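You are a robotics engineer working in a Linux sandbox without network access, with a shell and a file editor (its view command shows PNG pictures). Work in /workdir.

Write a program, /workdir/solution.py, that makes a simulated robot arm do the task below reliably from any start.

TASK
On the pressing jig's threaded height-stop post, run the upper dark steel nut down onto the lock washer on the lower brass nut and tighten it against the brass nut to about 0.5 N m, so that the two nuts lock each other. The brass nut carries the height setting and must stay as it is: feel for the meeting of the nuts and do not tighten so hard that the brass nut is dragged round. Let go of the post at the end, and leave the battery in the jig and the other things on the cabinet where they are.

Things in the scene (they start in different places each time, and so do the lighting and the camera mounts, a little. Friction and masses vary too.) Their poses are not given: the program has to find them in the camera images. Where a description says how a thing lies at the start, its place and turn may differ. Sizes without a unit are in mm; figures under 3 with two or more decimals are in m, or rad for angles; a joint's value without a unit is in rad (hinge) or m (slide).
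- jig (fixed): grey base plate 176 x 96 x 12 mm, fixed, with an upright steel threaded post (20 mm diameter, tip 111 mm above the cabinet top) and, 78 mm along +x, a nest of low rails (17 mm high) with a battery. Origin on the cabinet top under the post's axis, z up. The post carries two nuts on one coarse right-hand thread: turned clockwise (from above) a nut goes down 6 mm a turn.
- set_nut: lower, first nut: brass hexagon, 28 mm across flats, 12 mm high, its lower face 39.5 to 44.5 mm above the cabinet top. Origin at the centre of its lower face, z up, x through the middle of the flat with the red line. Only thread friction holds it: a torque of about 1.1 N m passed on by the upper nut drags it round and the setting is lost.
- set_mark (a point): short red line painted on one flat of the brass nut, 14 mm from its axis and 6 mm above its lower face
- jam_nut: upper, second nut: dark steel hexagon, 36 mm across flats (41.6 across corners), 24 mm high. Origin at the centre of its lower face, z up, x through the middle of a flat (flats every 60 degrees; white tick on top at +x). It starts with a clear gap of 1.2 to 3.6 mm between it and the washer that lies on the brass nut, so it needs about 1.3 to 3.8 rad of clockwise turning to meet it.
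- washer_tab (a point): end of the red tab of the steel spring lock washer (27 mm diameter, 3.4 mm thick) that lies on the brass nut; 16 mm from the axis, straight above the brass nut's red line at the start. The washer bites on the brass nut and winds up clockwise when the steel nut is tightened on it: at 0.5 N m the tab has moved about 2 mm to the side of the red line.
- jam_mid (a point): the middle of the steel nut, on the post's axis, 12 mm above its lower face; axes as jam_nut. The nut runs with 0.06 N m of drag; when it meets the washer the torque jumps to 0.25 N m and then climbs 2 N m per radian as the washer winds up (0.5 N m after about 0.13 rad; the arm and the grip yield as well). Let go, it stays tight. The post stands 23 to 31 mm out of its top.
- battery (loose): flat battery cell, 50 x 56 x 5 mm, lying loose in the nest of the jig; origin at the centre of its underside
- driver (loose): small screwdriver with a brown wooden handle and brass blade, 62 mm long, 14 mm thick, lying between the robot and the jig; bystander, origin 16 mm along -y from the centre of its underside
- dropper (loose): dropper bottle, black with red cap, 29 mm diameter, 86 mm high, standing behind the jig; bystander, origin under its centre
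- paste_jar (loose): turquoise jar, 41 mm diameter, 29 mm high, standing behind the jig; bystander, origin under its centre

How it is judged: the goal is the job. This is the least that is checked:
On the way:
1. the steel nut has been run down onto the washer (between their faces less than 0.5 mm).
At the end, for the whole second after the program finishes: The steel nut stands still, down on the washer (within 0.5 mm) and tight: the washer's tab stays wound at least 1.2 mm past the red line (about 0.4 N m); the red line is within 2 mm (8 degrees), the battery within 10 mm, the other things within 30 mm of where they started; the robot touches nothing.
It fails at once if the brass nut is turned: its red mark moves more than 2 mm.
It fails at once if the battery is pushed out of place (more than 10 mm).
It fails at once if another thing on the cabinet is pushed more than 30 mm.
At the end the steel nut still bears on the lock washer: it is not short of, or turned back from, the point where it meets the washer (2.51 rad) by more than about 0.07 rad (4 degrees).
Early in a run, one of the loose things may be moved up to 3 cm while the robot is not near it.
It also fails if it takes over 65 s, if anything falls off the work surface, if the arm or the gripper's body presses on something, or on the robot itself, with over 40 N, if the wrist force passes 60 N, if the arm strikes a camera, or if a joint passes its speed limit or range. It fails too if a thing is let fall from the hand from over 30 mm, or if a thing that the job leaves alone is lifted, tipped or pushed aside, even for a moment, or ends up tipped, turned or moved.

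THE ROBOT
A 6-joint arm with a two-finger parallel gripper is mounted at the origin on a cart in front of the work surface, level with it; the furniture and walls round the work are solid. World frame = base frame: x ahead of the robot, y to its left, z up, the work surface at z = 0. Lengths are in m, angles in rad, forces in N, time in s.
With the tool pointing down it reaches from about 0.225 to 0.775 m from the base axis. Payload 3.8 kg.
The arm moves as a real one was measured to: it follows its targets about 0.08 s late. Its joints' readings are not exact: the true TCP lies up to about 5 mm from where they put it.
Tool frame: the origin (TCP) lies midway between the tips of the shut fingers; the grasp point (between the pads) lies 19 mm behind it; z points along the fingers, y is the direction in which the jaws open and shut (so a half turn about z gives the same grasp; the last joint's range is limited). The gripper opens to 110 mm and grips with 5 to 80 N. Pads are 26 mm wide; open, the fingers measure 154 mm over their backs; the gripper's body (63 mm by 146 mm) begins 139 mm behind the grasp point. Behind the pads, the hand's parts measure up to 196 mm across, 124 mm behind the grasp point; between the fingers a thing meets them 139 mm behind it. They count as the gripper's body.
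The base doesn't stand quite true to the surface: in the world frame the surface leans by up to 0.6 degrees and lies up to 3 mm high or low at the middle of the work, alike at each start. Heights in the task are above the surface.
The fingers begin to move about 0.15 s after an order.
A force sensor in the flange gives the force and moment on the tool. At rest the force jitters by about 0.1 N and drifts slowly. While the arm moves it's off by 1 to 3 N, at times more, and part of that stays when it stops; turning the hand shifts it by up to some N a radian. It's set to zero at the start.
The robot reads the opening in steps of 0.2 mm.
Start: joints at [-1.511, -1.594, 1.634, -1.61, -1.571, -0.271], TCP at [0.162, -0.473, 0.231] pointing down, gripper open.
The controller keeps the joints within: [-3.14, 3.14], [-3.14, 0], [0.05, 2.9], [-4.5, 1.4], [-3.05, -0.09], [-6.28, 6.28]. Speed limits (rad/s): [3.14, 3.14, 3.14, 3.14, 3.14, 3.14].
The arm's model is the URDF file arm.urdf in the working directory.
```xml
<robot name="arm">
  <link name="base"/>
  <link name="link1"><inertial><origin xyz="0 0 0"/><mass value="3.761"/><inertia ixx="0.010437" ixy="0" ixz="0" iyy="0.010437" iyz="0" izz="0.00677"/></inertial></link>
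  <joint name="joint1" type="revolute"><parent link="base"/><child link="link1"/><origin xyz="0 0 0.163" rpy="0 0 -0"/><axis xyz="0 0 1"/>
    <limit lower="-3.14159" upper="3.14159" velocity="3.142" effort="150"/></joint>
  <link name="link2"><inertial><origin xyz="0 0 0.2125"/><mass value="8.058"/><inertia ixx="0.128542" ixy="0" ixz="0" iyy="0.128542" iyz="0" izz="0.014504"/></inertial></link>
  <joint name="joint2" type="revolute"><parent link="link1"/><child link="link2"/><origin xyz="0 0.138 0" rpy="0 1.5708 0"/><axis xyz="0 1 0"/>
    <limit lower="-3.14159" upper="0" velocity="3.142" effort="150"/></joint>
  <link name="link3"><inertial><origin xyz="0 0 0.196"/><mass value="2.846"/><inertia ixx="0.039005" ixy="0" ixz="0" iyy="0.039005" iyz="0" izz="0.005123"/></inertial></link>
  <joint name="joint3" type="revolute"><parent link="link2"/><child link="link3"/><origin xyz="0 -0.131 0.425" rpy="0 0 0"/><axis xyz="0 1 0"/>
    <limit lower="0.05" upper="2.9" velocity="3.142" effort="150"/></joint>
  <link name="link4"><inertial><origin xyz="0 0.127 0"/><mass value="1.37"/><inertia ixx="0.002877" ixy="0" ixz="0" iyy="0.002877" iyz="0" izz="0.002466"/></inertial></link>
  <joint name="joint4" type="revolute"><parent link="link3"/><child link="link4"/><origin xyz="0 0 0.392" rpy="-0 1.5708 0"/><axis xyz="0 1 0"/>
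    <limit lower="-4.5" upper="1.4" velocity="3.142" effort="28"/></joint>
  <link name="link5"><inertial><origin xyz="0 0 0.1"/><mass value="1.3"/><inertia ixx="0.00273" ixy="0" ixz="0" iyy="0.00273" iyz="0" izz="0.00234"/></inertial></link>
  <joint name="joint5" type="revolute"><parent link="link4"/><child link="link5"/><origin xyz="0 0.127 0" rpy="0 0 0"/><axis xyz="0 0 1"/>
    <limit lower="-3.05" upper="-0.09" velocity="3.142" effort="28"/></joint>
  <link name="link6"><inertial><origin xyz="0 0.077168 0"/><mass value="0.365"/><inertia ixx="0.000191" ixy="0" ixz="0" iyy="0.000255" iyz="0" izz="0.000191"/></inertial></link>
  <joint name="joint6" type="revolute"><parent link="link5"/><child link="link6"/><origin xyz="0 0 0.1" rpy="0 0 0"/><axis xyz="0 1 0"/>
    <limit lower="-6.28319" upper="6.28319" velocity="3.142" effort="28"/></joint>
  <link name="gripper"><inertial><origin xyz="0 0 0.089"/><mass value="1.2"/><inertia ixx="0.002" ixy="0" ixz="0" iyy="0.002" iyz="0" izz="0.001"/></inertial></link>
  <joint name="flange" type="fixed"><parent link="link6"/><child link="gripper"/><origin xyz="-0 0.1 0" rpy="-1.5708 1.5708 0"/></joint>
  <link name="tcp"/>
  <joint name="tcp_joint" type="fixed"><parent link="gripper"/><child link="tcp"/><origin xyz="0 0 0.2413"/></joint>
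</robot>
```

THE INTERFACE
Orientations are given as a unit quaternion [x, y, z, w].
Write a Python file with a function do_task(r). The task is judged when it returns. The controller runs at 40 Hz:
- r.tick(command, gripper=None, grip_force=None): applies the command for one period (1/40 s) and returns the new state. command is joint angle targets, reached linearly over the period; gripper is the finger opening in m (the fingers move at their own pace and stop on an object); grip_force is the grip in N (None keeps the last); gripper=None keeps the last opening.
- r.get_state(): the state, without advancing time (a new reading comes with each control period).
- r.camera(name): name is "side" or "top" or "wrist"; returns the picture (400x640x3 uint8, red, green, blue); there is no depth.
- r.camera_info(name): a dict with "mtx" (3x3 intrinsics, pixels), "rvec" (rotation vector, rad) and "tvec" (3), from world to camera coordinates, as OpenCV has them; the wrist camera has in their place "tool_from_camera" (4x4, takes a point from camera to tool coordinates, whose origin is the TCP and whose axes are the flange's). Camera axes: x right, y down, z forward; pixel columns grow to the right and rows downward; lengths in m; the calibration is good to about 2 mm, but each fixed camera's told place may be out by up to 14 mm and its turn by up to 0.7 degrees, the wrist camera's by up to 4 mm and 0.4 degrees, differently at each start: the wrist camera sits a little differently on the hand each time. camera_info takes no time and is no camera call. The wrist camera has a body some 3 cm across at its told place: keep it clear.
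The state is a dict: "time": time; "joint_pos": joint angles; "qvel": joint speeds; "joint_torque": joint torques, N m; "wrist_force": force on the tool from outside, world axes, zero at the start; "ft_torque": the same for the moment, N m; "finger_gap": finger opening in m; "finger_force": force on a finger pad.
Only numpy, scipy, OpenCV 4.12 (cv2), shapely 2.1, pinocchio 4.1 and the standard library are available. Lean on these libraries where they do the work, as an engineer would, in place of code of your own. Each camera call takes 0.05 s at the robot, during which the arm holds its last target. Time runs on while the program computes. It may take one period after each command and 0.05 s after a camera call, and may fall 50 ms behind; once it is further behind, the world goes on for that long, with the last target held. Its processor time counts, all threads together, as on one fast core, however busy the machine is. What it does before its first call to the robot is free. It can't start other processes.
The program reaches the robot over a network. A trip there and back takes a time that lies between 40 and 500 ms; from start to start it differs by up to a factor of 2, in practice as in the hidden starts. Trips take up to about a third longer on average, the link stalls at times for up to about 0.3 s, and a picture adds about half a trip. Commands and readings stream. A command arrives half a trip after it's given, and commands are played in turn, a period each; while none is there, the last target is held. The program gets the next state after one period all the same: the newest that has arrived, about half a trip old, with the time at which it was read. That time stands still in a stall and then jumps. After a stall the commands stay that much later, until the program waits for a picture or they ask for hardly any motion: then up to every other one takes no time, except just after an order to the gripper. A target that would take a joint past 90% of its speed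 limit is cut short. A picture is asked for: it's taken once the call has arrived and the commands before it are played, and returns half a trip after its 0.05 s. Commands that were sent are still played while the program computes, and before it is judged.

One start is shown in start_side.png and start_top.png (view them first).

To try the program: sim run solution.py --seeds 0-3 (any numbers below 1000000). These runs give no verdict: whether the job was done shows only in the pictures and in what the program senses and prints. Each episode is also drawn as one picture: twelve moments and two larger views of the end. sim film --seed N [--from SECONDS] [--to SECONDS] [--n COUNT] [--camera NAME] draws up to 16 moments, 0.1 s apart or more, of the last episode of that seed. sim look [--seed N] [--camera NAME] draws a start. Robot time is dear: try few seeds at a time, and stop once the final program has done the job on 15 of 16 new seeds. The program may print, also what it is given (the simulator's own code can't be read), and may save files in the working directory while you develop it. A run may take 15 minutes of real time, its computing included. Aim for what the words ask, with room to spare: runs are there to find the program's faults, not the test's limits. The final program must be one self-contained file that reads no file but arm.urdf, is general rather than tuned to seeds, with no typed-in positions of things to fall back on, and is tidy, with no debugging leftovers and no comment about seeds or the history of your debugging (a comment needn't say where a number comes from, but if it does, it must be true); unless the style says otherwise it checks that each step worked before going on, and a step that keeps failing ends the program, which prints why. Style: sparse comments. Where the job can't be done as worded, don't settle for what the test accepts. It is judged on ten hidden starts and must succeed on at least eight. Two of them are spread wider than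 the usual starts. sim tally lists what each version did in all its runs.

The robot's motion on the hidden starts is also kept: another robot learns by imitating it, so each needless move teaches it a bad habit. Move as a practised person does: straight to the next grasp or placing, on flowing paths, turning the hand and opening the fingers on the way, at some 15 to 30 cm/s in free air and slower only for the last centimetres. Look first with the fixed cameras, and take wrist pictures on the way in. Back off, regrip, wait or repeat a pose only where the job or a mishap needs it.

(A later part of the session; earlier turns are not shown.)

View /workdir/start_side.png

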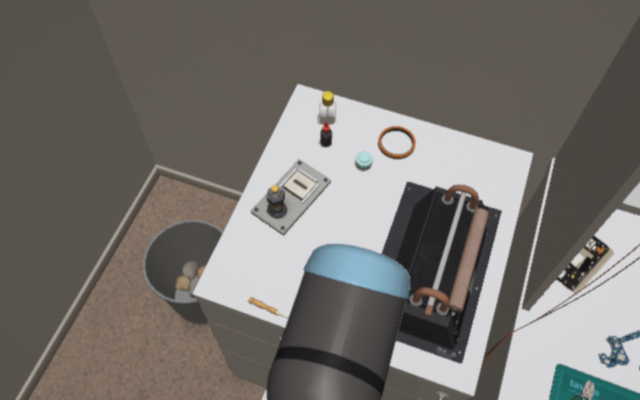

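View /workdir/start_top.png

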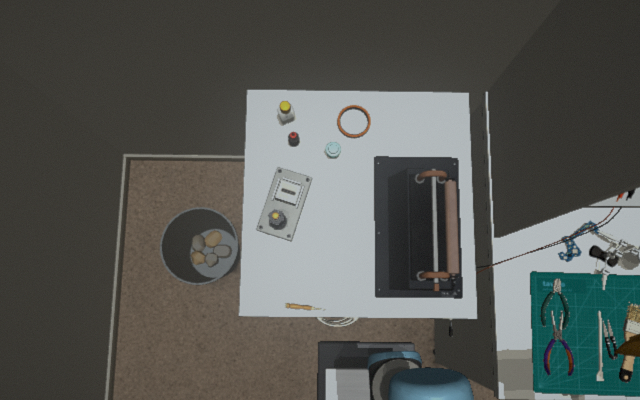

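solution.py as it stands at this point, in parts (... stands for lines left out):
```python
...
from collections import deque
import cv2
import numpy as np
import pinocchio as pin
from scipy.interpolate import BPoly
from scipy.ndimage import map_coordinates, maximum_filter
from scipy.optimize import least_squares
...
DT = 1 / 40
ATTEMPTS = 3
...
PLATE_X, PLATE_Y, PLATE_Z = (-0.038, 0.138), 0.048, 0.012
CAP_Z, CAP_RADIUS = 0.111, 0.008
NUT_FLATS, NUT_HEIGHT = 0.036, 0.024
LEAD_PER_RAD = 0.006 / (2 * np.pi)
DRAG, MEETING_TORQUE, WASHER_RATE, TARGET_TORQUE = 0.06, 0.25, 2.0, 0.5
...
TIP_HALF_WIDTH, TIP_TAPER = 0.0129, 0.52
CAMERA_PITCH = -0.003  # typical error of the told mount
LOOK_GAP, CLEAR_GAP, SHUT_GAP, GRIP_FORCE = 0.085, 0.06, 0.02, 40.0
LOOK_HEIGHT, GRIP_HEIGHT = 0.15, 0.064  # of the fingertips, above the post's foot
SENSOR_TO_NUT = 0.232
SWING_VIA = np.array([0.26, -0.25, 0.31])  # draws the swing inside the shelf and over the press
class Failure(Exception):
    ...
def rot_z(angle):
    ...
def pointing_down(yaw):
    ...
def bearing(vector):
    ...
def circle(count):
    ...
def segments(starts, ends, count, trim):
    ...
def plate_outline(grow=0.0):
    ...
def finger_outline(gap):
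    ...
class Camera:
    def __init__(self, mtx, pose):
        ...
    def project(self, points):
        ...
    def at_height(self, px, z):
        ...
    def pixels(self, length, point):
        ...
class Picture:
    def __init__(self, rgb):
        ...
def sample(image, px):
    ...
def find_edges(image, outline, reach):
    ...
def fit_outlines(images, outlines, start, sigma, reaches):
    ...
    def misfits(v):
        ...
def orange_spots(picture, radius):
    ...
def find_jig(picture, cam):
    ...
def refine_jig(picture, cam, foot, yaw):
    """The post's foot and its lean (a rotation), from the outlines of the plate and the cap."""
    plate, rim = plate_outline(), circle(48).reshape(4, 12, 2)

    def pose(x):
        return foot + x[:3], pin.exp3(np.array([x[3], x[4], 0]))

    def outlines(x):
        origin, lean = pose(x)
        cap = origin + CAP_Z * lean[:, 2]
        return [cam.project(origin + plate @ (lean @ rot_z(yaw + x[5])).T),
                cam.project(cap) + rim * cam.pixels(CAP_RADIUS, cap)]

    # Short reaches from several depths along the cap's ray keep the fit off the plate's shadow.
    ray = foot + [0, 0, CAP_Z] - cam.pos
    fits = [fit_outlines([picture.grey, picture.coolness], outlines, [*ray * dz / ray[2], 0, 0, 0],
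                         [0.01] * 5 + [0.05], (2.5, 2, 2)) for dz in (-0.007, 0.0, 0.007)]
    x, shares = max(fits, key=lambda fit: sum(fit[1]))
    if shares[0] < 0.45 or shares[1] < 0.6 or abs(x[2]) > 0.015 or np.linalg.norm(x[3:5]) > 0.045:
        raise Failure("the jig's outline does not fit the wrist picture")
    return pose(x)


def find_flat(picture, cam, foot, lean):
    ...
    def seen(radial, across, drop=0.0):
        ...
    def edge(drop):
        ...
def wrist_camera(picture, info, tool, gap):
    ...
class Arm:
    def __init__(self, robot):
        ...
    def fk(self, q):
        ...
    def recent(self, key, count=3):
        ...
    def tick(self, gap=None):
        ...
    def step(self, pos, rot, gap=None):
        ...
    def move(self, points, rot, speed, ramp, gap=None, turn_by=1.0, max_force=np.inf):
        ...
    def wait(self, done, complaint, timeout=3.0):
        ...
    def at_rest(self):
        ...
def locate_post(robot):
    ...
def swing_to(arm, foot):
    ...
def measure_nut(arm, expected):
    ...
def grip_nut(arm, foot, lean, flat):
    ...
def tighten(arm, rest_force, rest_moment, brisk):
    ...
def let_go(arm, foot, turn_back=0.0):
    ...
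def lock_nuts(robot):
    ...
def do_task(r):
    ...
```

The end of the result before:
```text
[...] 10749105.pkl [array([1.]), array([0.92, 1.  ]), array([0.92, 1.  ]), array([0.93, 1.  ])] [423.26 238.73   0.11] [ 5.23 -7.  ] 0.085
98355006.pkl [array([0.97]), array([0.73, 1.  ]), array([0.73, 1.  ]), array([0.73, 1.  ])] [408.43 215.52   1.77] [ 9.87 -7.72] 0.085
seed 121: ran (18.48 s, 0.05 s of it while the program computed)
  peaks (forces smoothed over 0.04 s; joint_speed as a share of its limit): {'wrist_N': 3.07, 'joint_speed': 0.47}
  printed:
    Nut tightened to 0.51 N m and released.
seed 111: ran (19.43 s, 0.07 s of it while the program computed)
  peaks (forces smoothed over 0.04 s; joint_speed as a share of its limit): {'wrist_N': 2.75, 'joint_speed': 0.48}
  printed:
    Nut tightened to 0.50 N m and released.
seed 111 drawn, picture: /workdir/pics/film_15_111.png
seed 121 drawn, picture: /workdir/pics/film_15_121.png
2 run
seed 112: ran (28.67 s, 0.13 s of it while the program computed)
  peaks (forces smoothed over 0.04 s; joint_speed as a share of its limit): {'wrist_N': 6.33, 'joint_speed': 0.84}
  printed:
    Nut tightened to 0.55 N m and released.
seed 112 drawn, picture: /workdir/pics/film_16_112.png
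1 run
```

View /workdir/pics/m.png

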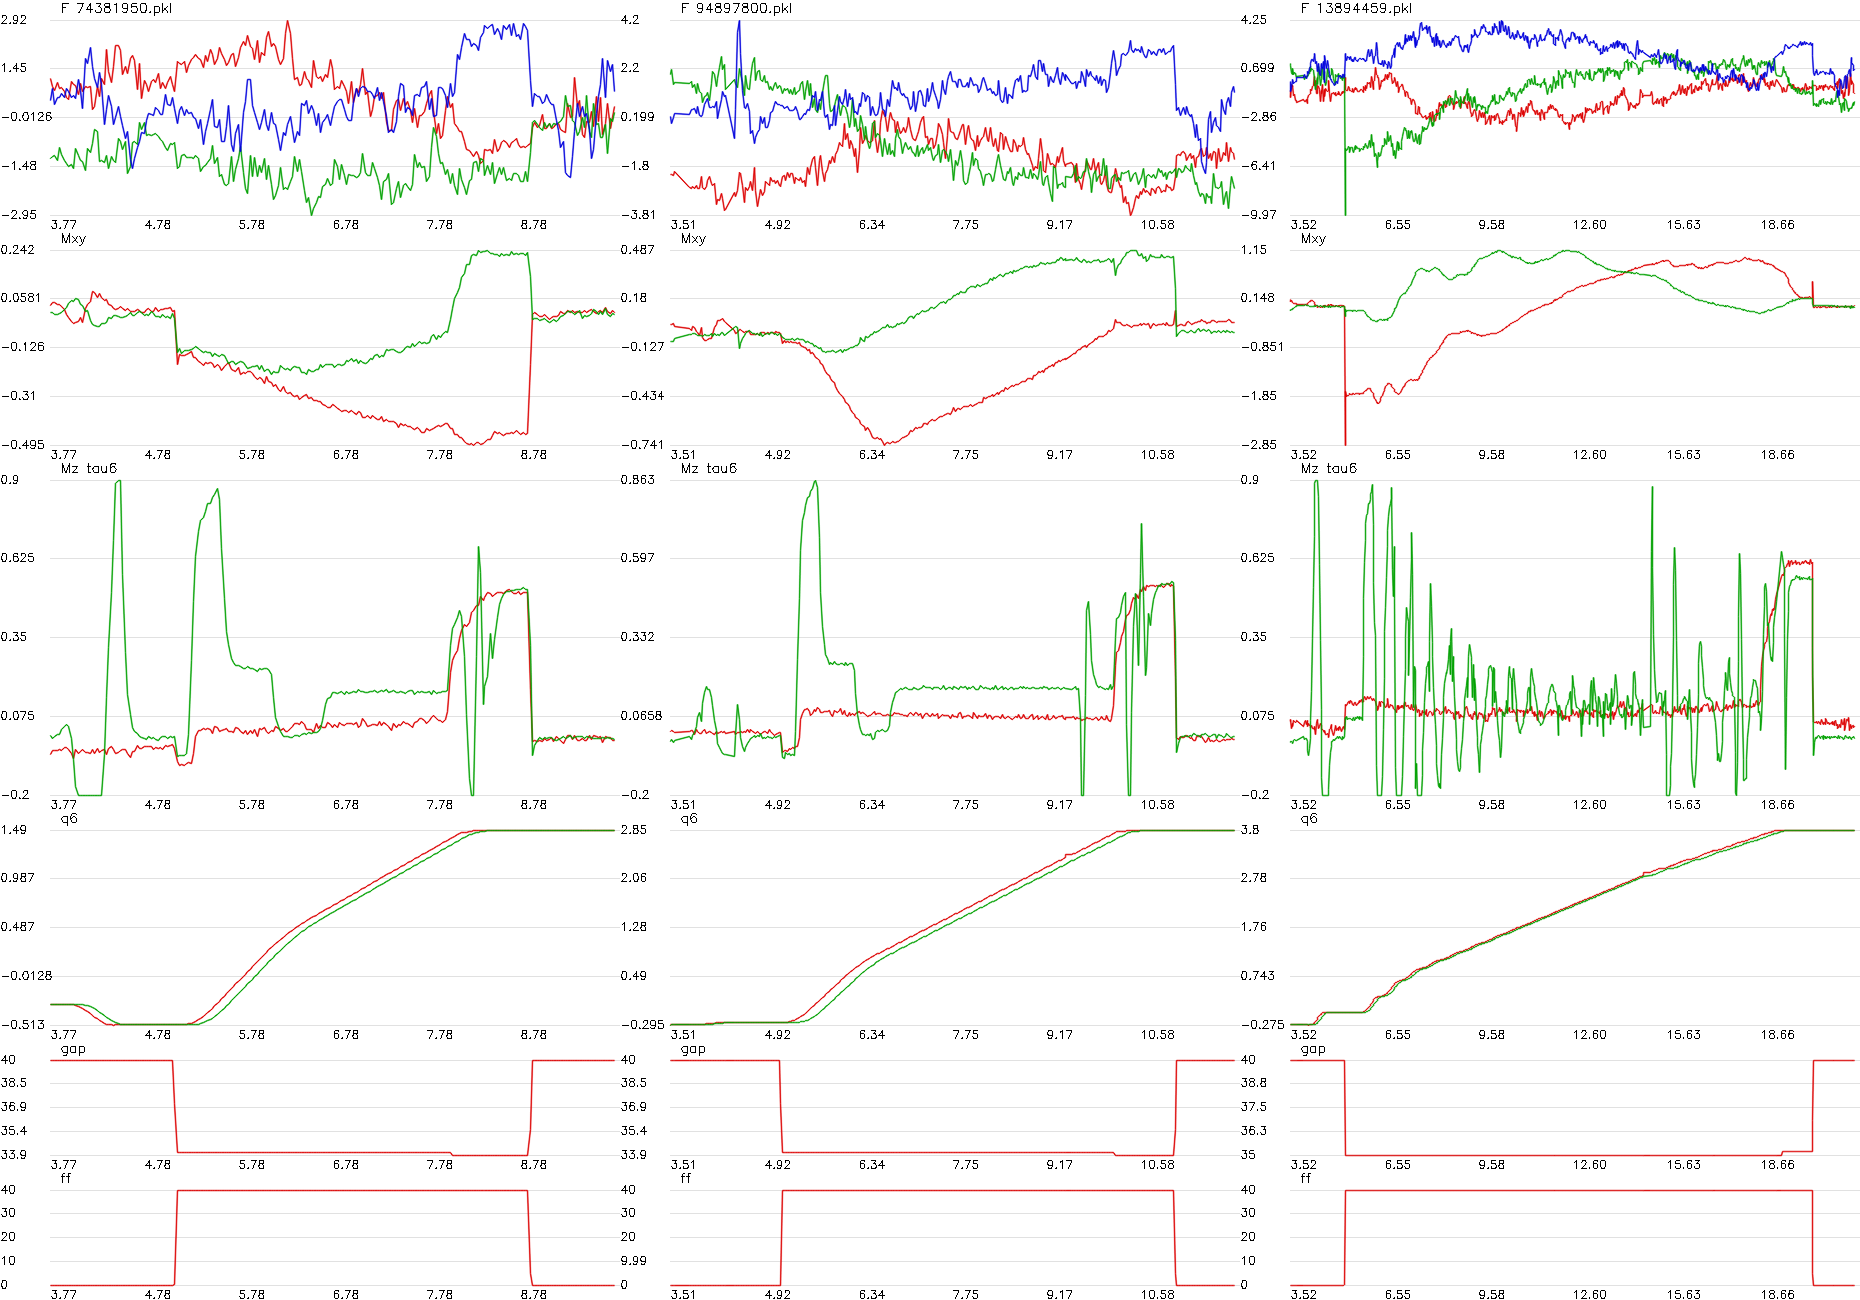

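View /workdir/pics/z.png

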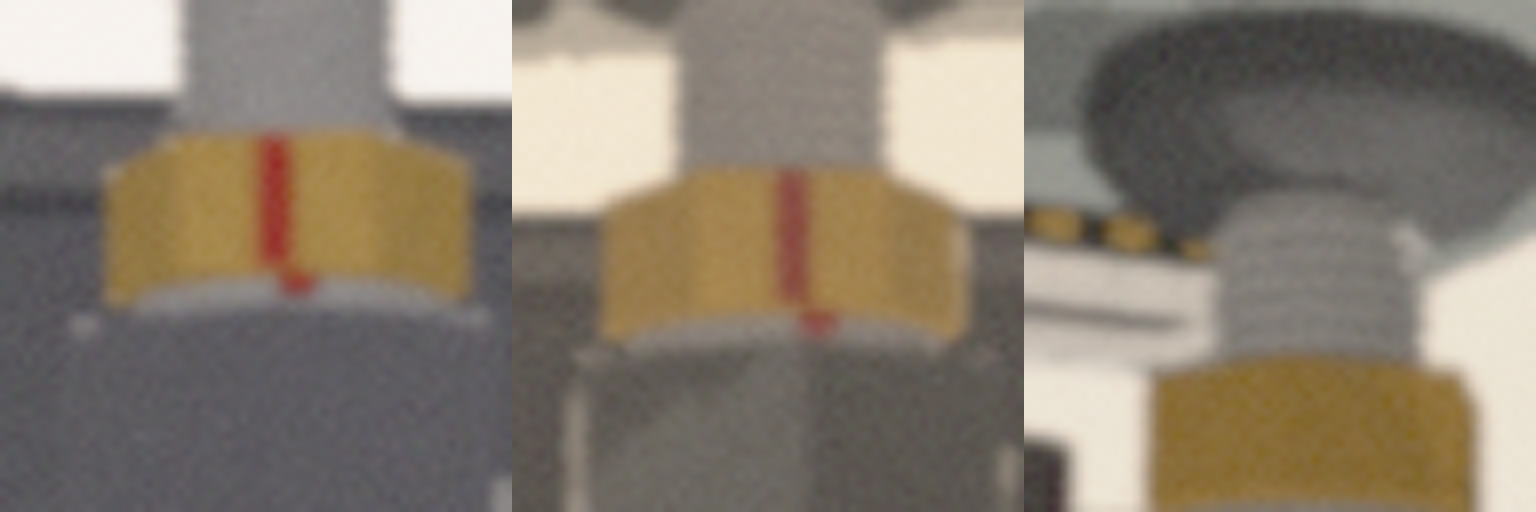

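```bash
cd /workdir; sed -i 's/shares\[0\] < 0.45/shares[0] < 0.4/' solution.py; sed -n '1,32p;205,400p' solution.py; sim run solution.py --seeds 2000-2007
```

```text
"""Run the steel jam nut down onto the lock washer and tighten it to 0.5 N m."""
from collections import deque

import cv2
import numpy as np
import pinocchio as pin
from scipy.interpolate import BPoly
from scipy.ndimage import map_coordinates, maximum_filter
from scipy.optimize import least_squares

cv2.setNumThreads(1)
DT = 1 / 40
ATTEMPTS = 3

# The jig, in its own frame.
PLATE_X, PLATE_Y, PLATE_Z = (-0.038, 0.138), 0.048, 0.012
CAP_Z, CAP_RADIUS = 0.111, 0.008
NUT_FLATS, NUT_HEIGHT = 0.036, 0.024
LEAD_PER_RAD = 0.006 / (2 * np.pi)
DRAG, MEETING_TORQUE, WASHER_RATE, TARGET_TORQUE = 0.06, 0.25, 2.0, 0.5

# The hand.
TIP_HALF_WIDTH, TIP_TAPER = 0.0129, 0.52
CAMERA_PITCH = -0.003  # typical error of the told mount
LOOK_GAP, CLEAR_GAP, SHUT_GAP, GRIP_FORCE = 0.085, 0.06, 0.02, 40.0
LOOK_HEIGHT, GRIP_HEIGHT = 0.15, 0.064  # of the fingertips, above the post's foot
SENSOR_TO_NUT = 0.232
SWING_VIA = np.array([0.26, -0.25, 0.31])  # draws the swing inside the shelf and over the press


class Failure(Exception):
    pass


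def wrist_camera(picture, info, tool, gap):
    """The wrist camera in the world, its mount corrected from where the fingertips appear."""
    mount, fingers = np.array(info["tool_from_camera"]), finger_outline(gap)
    mount[:3] = pin.rpy.rotate("y", CAMERA_PITCH) @ mount[:3]
    told = Camera(info["mtx"], mount)
    shift, (share,) = fit_outlines([picture.coolness], lambda x: [told.project(fingers - x)],
                                   [0, 0, 0], [0.004] * 3, (11, 5, 2))
    if share < 0.6:
        raise Failure("the fingertips were not recognised in the wrist picture")
    mount[:3, 3] += shift
    return Camera(info["mtx"], tool @ mount)


class Arm:
    def __init__(self, robot):
        self.robot = robot
        self.model = pin.buildModelFromUrdf("arm.urdf")
        self.data, self.tcp = self.model.createData(), self.model.getFrameId("tcp")
        self.state = robot.get_state()
        self.readings = deque([self.state], maxlen=8)
        self.q = np.array(self.state["joint_pos"])
        start = self.fk(self.q)
        self.pos, self.rot = start[:3, 3], start[:3, :3]

    def fk(self, q):
        pin.framesForwardKinematics(self.model, self.data, np.asarray(q))
        return self.data.oMf[self.tcp].homogeneous.copy()

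    def recent(self, key, count=3):
        return np.median([state[key] for state in list(self.readings)[-count:]], axis=0)

    def tick(self, gap=None):
        self.state = self.robot.tick(self.q, gap, None if gap is None else GRIP_FORCE)
        if self.state["time"] > self.readings[-1]["time"]:
            self.readings.append(self.state)

    def step(self, pos, rot, gap=None):
        q = self.q.copy()
        for _ in range(10):
            pose = self.fk(q)
            error = np.r_[pos - pose[:3, 3], pin.log3(rot @ pose[:3, :3].T)]
            if np.abs(error).max() < 1e-7:
                break
            jacobian = pin.computeFrameJacobian(self.model, self.data, q, self.tcp, pin.LOCAL_WORLD_ALIGNED)
            q += np.linalg.solve(jacobian, error)
        else:
            raise Failure("the target is out of reach")
        self.q, self.pos, self.rot = q, pos, rot
        self.tick(gap)

    def move(self, points, rot, speed, ramp, gap=None, turn_by=1.0, max_force=np.inf):
        """Follow the Bezier curve with these control points, turning the hand on the way."""
        curve = BPoly(np.array([self.pos, *points])[:, None], [0, 1])(np.linspace(0, 1, 200))
        arc = np.r_[0, np.cumsum(np.linalg.norm(np.diff(curve, axis=0), axis=1) + 1e-9)]
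        start, turn = self.rot, pin.log3(rot @ self.rot.T)
        duration = ramp + max(arc[-1] / speed, np.linalg.norm(turn) / turn_by, ramp)
        t = np.arange(DT / 2, duration, DT)
        pace = np.sin(np.pi / 2 * np.clip(np.minimum(t, duration - t) / ramp, 0, 1)) ** 2
        rest_force = self.recent("wrist_force")
        for s in np.cumsum(pace) / pace.sum():
            u = min(s / turn_by, 1.0)
            pos = np.array([np.interp(s * arc[-1], arc, axis) for axis in curve.T])
            self.step(pos, pin.exp3(turn * u * u * (3 - 2 * u)) @ start, gap)
            gap = None
            if np.linalg.norm(self.recent("wrist_force") - rest_force) > max_force:
                raise Failure("the hand ran into something")

    def wait(self, done, complaint, timeout=3.0):
        for _ in range(int(timeout / DT)):
            if done():
                return
            self.tick()
        raise Failure(complaint)

    def at_rest(self):
        return np.abs(self.recent("qvel", 5)).max() < 0.005 and abs(self.state["joint_pos"][5] - self.q[5]) < 0.002


def locate_post(robot):
    for name in ("top", "side", "top"):
        info = robot.camera_info(name)
        view = pin.SE3(cv2.Rodrigues(info["rvec"])[0], np.ravel(info["tvec"]))
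        try:
            return find_jig(Picture(robot.camera(name)), Camera(info["mtx"], view.inverse().homogeneous))[0]
        except Failure as why:
            print(f"{name} camera: {why}")
    raise Failure("the fixed cameras do not show the jig")


def swing_to(arm, foot):
    yaw = bearing(arm.rot[:, 0]) + bearing(foot) - bearing(arm.pos)
    arm.move([SWING_VIA, foot + [-0.09, -0.04, 0.34], foot + [0, 0, LOOK_HEIGHT]], pointing_down(yaw),
             speed=0.28, ramp=0.55, gap=LOOK_GAP)


def measure_nut(arm, expected):
    for _ in range(3):
        arm.tick()
    picture = Picture(arm.robot.camera("wrist"))
    state = arm.robot.get_state()
    cam = wrist_camera(picture, arm.robot.camera_info("wrist"), arm.fk(arm.q), state["finger_gap"])
    foot, lean = refine_jig(picture, cam, *find_jig(picture, cam))
    if np.linalg.norm(foot - expected) > 0.06:
        raise Failure("the cameras disagree on where the post is")
    return foot, lean, find_flat(picture, cam, foot, lean)


def grip_nut(arm, foot, lean, flat):
    """Come down over the post and shut on the nearest pair of flats; returns the unloaded wrench."""
    axis, yaw = lean[:, 2], bearing(arm.rot[:, 0])
    yaw += (flat + np.pi / 2 - yaw + np.pi / 6) % (np.pi / 3) - np.pi / 6
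    arm.move([foot + 0.135 * axis, foot + 0.12 * axis, foot + GRIP_HEIGHT * axis],
             lean @ pointing_down(yaw), speed=0.15, ramp=0.45, turn_by=0.75, gap=CLEAR_GAP, max_force=20)
    arm.tick(SHUT_GAP)
    force, moment = arm.recent("wrist_force", 5), arm.recent("ft_torque", 5)
    arm.wait(lambda: arm.recent("finger_force", 5) > 0.8 * GRIP_FORCE, "the fingers found nothing to grip")
    gap = arm.state["finger_gap"]
    if not NUT_FLATS - 0.005 < gap < NUT_FLATS + 0.001:
        raise Failure(f"the fingers are not on the flats (opening {gap * 1000:.1f} mm)")
    return force, moment


def tighten(arm, rest_force, rest_moment, brisk):
    """Turn clockwise along the thread until the nut holds the target torque; returns that torque."""
    pos, rot, wrist = arm.pos, arm.rot, arm.q[5]
    angle, speed, last, bias = 0.0, 0.0, 0.0, rest_moment[2]
    for _ in range(int(35 / DT)):
        felt = arm.recent("joint_pos")[5] - wrist
        torque = arm.recent("ft_torque")[2] - bias
        if np.linalg.norm(arm.recent("wrist_force") - rest_force) > 30:
            raise Failure("the hand is pulling on the post")
        if arm.q[5] > 6.0:
            raise Failure("the wrist ran out of travel before the nuts met")

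        if torque > TARGET_TORQUE - 0.02:
            # At rest the last joint's torque is the nut's, free of the flange sensor's drift.
            arm.wait(arm.at_rest, "the wrist did not come to rest")
            held = arm.recent("joint_torque")[5]
            if held > TARGET_TORQUE - 0.04:
                return held
            bias, speed = arm.recent("ft_torque")[2] - held, 0.0
            continue

        # Readings come late, so the target never leads them by more than the washer can take.
        cruise = np.interp(angle, [0.7, 1.1], [1.0, 0.55]) if brisk else 0.55
        if torque < MEETING_TORQUE - 0.06:
            lead = 0.34 * cruise
            # The sensor's zero wanders as the hand turns, but far more slowly than the washer loads it.
            slew = 0.35 * abs(felt - last)
            bias += np.clip(torque - DRAG, -slew, slew)
        else:
            lead = (TARGET_TORQUE + 0.01 - max(torque, MEETING_TORQUE)) / WASHER_RATE
        last = felt
        speed = np.clip((felt + lead - angle) / 0.08, 0.0, min(cruise, speed + 3.0 * DT))
        angle += speed * DT

        # Give way sideways to the post; the tilting moment shows that push more cleanly than the force.
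        push = np.cross([0, 0, 1], arm.recent("ft_torque") - rest_moment) / SENSOR_TO_NUT
        pos = pos + 0.0002 * DT * push * (1 - 1.5 / max(np.linalg.norm(push), 1.5))
        arm.step(pos + rot[:, 2] * LEAD_PER_RAD * angle, rot @ rot_z(angle))
    raise Failure("the nut did not tighten in time")


def let_go(arm, foot, turn_back=0.0):
    if arm.state["finger_gap"] < CLEAR_GAP - 0.005:
        arm.tick(CLEAR_GAP)
        arm.wait(lambda: arm.state["finger_gap"] > CLEAR_GAP - 0.005, "the fingers did not open")
    above = np.r_[arm.pos[:2], foot[2] + LOOK_HEIGHT]
    if arm.pos[2] < above[2] - 0.01:
        arm.move([above], arm.rot, speed=0.2, ramp=0.35)
    if turn_back:
        arm.move([above], arm.rot @ rot_z(-turn_back), speed=0.2, ramp=0.35, gap=LOOK_GAP)


def lock_nuts(robot):
    arm = Arm(robot)
    foot = locate_post(robot)
    swing_to(arm, foot)
    untouched = True
    for attempt in range(1, ATTEMPTS + 1):
        try:
            foot, lean, flat = measure_nut(arm, foot)
            brisk, untouched = untouched, False
            torque = tighten(arm, *grip_nut(arm, foot, lean, flat), brisk)
        except Failure as why:
            print(f"Attempt {attempt}: {why}")
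            let_go(arm, foot, turn_back=np.pi / 3 if attempt < ATTEMPTS else 0.0)
        else:
            let_go(arm, foot)
            return torque
    raise Failure(f"the nut was not tightened in {ATTEMPTS} attempts")


def do_task(r):
seed 2000: ran (14.02 s, 0.07 s of it while the program computed)
  peaks (forces smoothed over 0.04 s; joint_speed as a share of its limit): {'wrist_N': 2.42, 'joint_speed': 0.32}
  printed:
    Nut tightened to 0.53 N m and released.
seed 2001: ran (10.17 s, 0.07 s of it while the program computed)
  peaks (forces smoothed over 0.04 s; joint_speed as a share of its limit): {'wrist_N': 4.06, 'joint_speed': 0.34}
  printed:
    Nut tightened to 0.49 N m and released.
seed 2002: ran (10.63 s, 0.08 s of it while the program computed)
  peaks (forces smoothed over 0.04 s; joint_speed as a share of its limit): {'wrist_N': 4.0, 'joint_speed': 0.44}
  printed:
    Nut tightened to 0.51 N m and released.
seed 2003: ran (15.12 s, 0.08 s of it while the program computed)
  peaks (forces smoothed over 0.04 s; joint_speed as a share of its limit): {'wrist_N': 2.6, 'joint_speed': 0.32}
  printed:
    Nut tightened to 0.51 N m and released.
seed 2004: ran (11.84 s, 0.06 s of it while the program computed)
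  peaks (forces smoothed over 0.04 s; joint_speed as a share of its limit): {'wrist_N': 4.28, 'joint_speed': 0.32}
  printed:
    Nut tightened to 0.52 N m and released.
seed 2005: ran (11.45 s, 0.07 s of it while the program computed)
  peaks (forces smoothed over 0.04 s; joint_speed as a share of its limit): {'wrist_N': 3.06, 'joint_speed': 0.32}
  printed:
    Nut tightened to 0.51 N m and released.
seed 2006: ran (12.97 s, 0.07 s of it while the program computed)
  peaks (forces smoothed over 0.04 s; joint_speed as a share of its limit): {'wrist_N': 4.24, 'joint_speed': 0.37}
  printed:
    Nut tightened to 0.49 N m and released.
seed 2007: ran (11.6 s, 0.07 s of it while the program computed)
  peaks (forces smoothed over 0.04 s; joint_speed as a share of its limit): {'wrist_N': 1.71, 'joint_speed': 0.32}
  printed:
    Nut tightened to 0.48 N m and released.
seed 2000 drawn, picture: /workdir/pics/film_24_2000.png
seed 2001 drawn, picture: /workdir/pics/film_24_2001.png
seed 2002 drawn, picture: /workdir/pics/film_24_2002.png
seed 2003 drawn, picture: /workdir/pics/film_24_2003.png
seed 2004 drawn, picture: /workdir/pics/film_24_2004.png
seed 2005 drawn, picture: /workdir/pics/film_24_2005.png
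seed 2006 drawn, picture: /workdir/pics/film_24_2006.png
seed 2007 drawn, picture: /workdir/pics/film_24_2007.png
8 run
```

View /workdir/pics/film_24_2002.png

```bash
cd /workdir; sim run solution.py --seeds 2008-2015 | grep -v -e drawn -e printed:; sim tally | tail -8; python3 -c "
import cv2,numpy as np,glob
I=[cv2.resize(cv2.imread(glob.glob(f'pics/film_*_{s}.png')[0])[675:,:600],(480,360),interpolation=cv2.INTER_AREA) for s in range(2000,2016)]
cv2.imwrite('pics/m.png',np.vstack([np.hstack(I[k:k+4]) for k in range(0,16,4)]))"
```

View /workdir/pics/m.png

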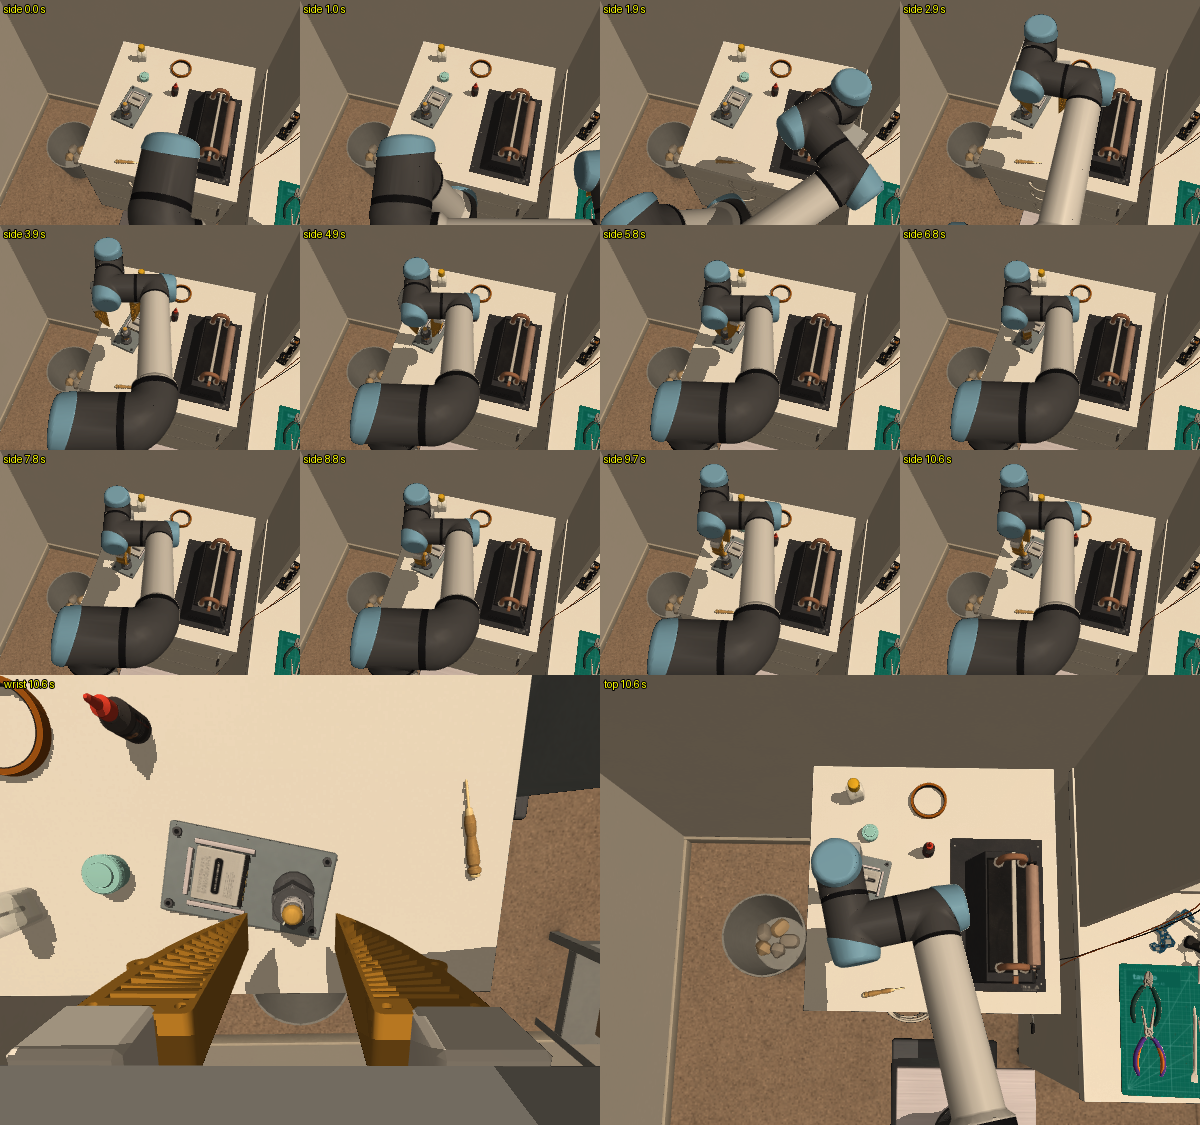

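```text
seed 2008: ran (10.96 s, 0.07 s of it while the program computed)
  peaks (forces smoothed over 0.04 s; joint_speed as a share of its limit): {'wrist_N': 1.67, 'joint_speed': 0.39}
    Nut tightened to 0.49 N m and released.
seed 2009: ran (13.68 s, 0.06 s of it while the program computed)
  peaks (forces smoothed over 0.04 s; joint_speed as a share of its limit): {'wrist_N': 4.29, 'joint_speed': 0.32}
    Nut tightened to 0.52 N m and released.
seed 2010: ran (13.59 s, 0.06 s of it while the program computed)
  peaks (forces smoothed over 0.04 s; joint_speed as a share of its limit): {'wrist_N': 4.91, 'joint_speed': 0.32}
    Nut tightened to 0.52 N m and released.
seed 2011: ran (13.74 s, 0.06 s of it while the program computed)
  peaks (forces smoothed over 0.04 s; joint_speed as a share of its limit): {'wrist_N': 2.27, 'joint_speed': 0.32}
    Nut tightened to 0.52 N m and released.
seed 2012: ran (13.4 s, 0.07 s of it while the program computed)
  peaks (forces smoothed over 0.04 s; joint_speed as a share of its limit): {'wrist_N': 4.68, 'joint_speed': 0.32}
    Nut tightened to 0.48 N m and released.
seed 2013: ran (14.57 s, 0.07 s of it while the program computed)
  peaks (forces smoothed over 0.04 s; joint_speed as a share of its limit): {'wrist_N': 1.57, 'joint_speed': 0.32}
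    Nut tightened to 0.51 N m and released.
seed 2014: ran (14.7 s, 0.07 s of it while the program computed)
  peaks (forces smoothed over 0.04 s; joint_speed as a share of its limit): {'wrist_N': 3.28, 'joint_speed': 0.32}
    Nut tightened to 0.51 N m and released.
seed 2015: ran (11.16 s, 0.07 s of it while the program computed)
  peaks (forces smoothed over 0.04 s; joint_speed as a share of its limit): {'wrist_N': 2.19, 'joint_speed': 0.32}
    Nut tightened to 0.50 N m and released.
8 run
version 3, t.py: 2 runs, on seeds 5,10; peak wrist force 6 N, highest fall 0 mm, largest shift of a thing to be left alone 0 mm
version 4, t.py: 3 runs, on seeds 110-111,121; peak wrist force 10 N, highest fall 0 mm, largest shift of a thing to be left alone 0 mm
version 5, t.py: 1 runs, on seeds 139; peak wrist force 11 N, highest fall 0 mm, largest shift of a thing to be left alone 0 mm
version 6, t.py: 1 runs, on seeds 112; peak wrist force 30 N, highest fall 0 mm, largest shift of a thing to be left alone 0 mm
version 7, t.py: 1 runs, on seeds 132; peak wrist force 18 N, highest fall 0 mm, largest shift of a thing to be left alone 0 mm
version 8, t.py: 2 runs, on seeds 111,121; peak wrist force 3 N, highest fall 0 mm, largest shift of a thing to be left alone 0 mm
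version 9, t.py: 1 runs, on seeds 112; peak wrist force 6 N, highest fall 0 mm, largest shift of a thing to be left alone 0 mm
version 10, solution.py as it stands: 16 runs, on seeds 2000-2015; peak wrist force 5 N, highest fall 0 mm, largest shift of a thing to be left alone 0 mm
```

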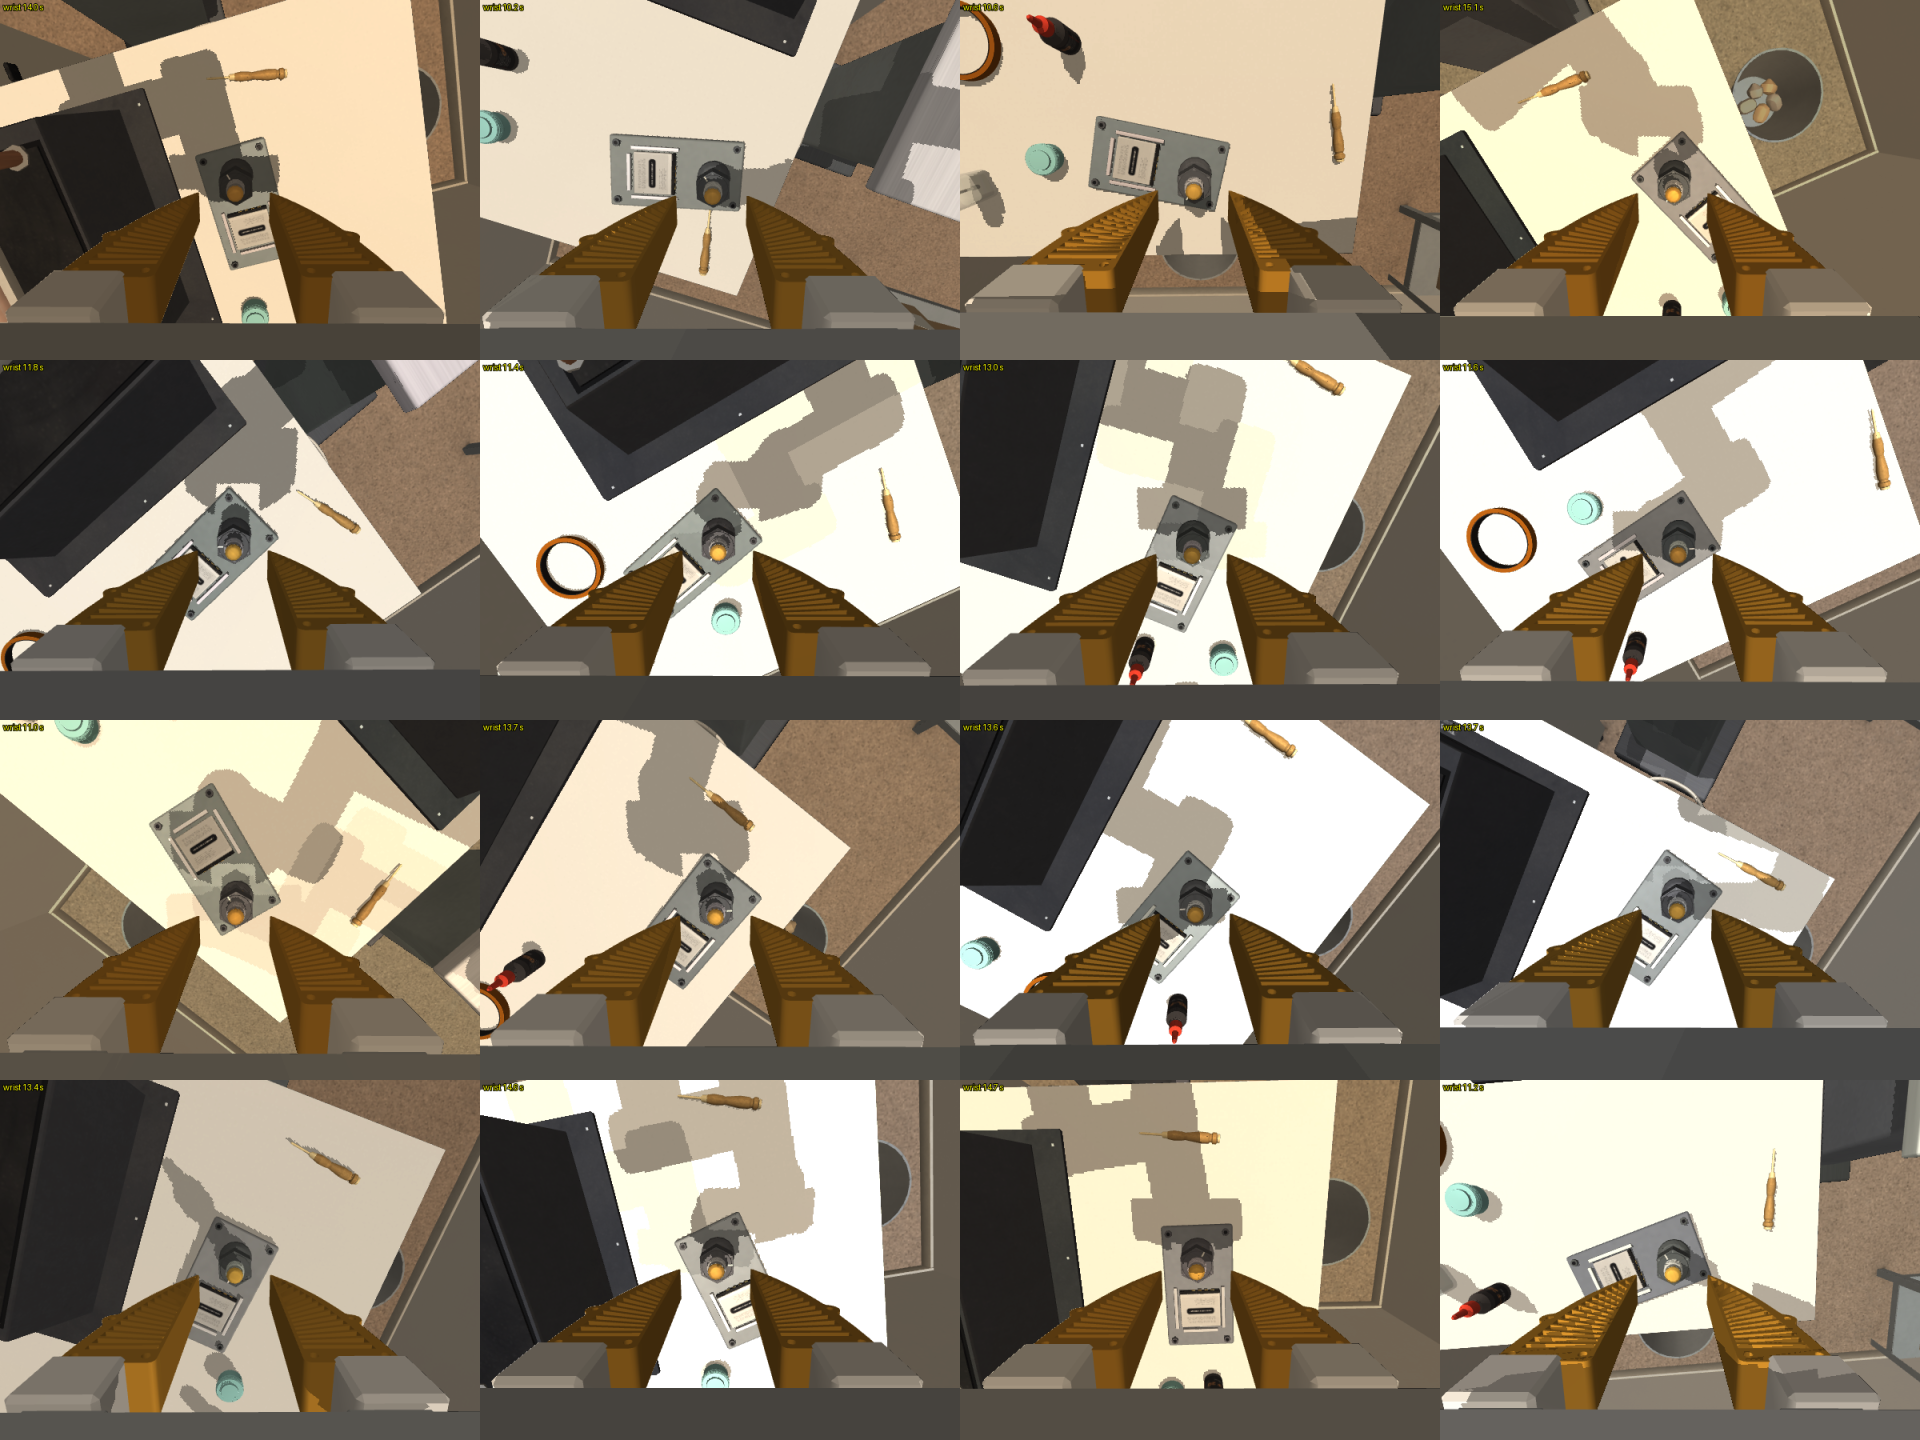

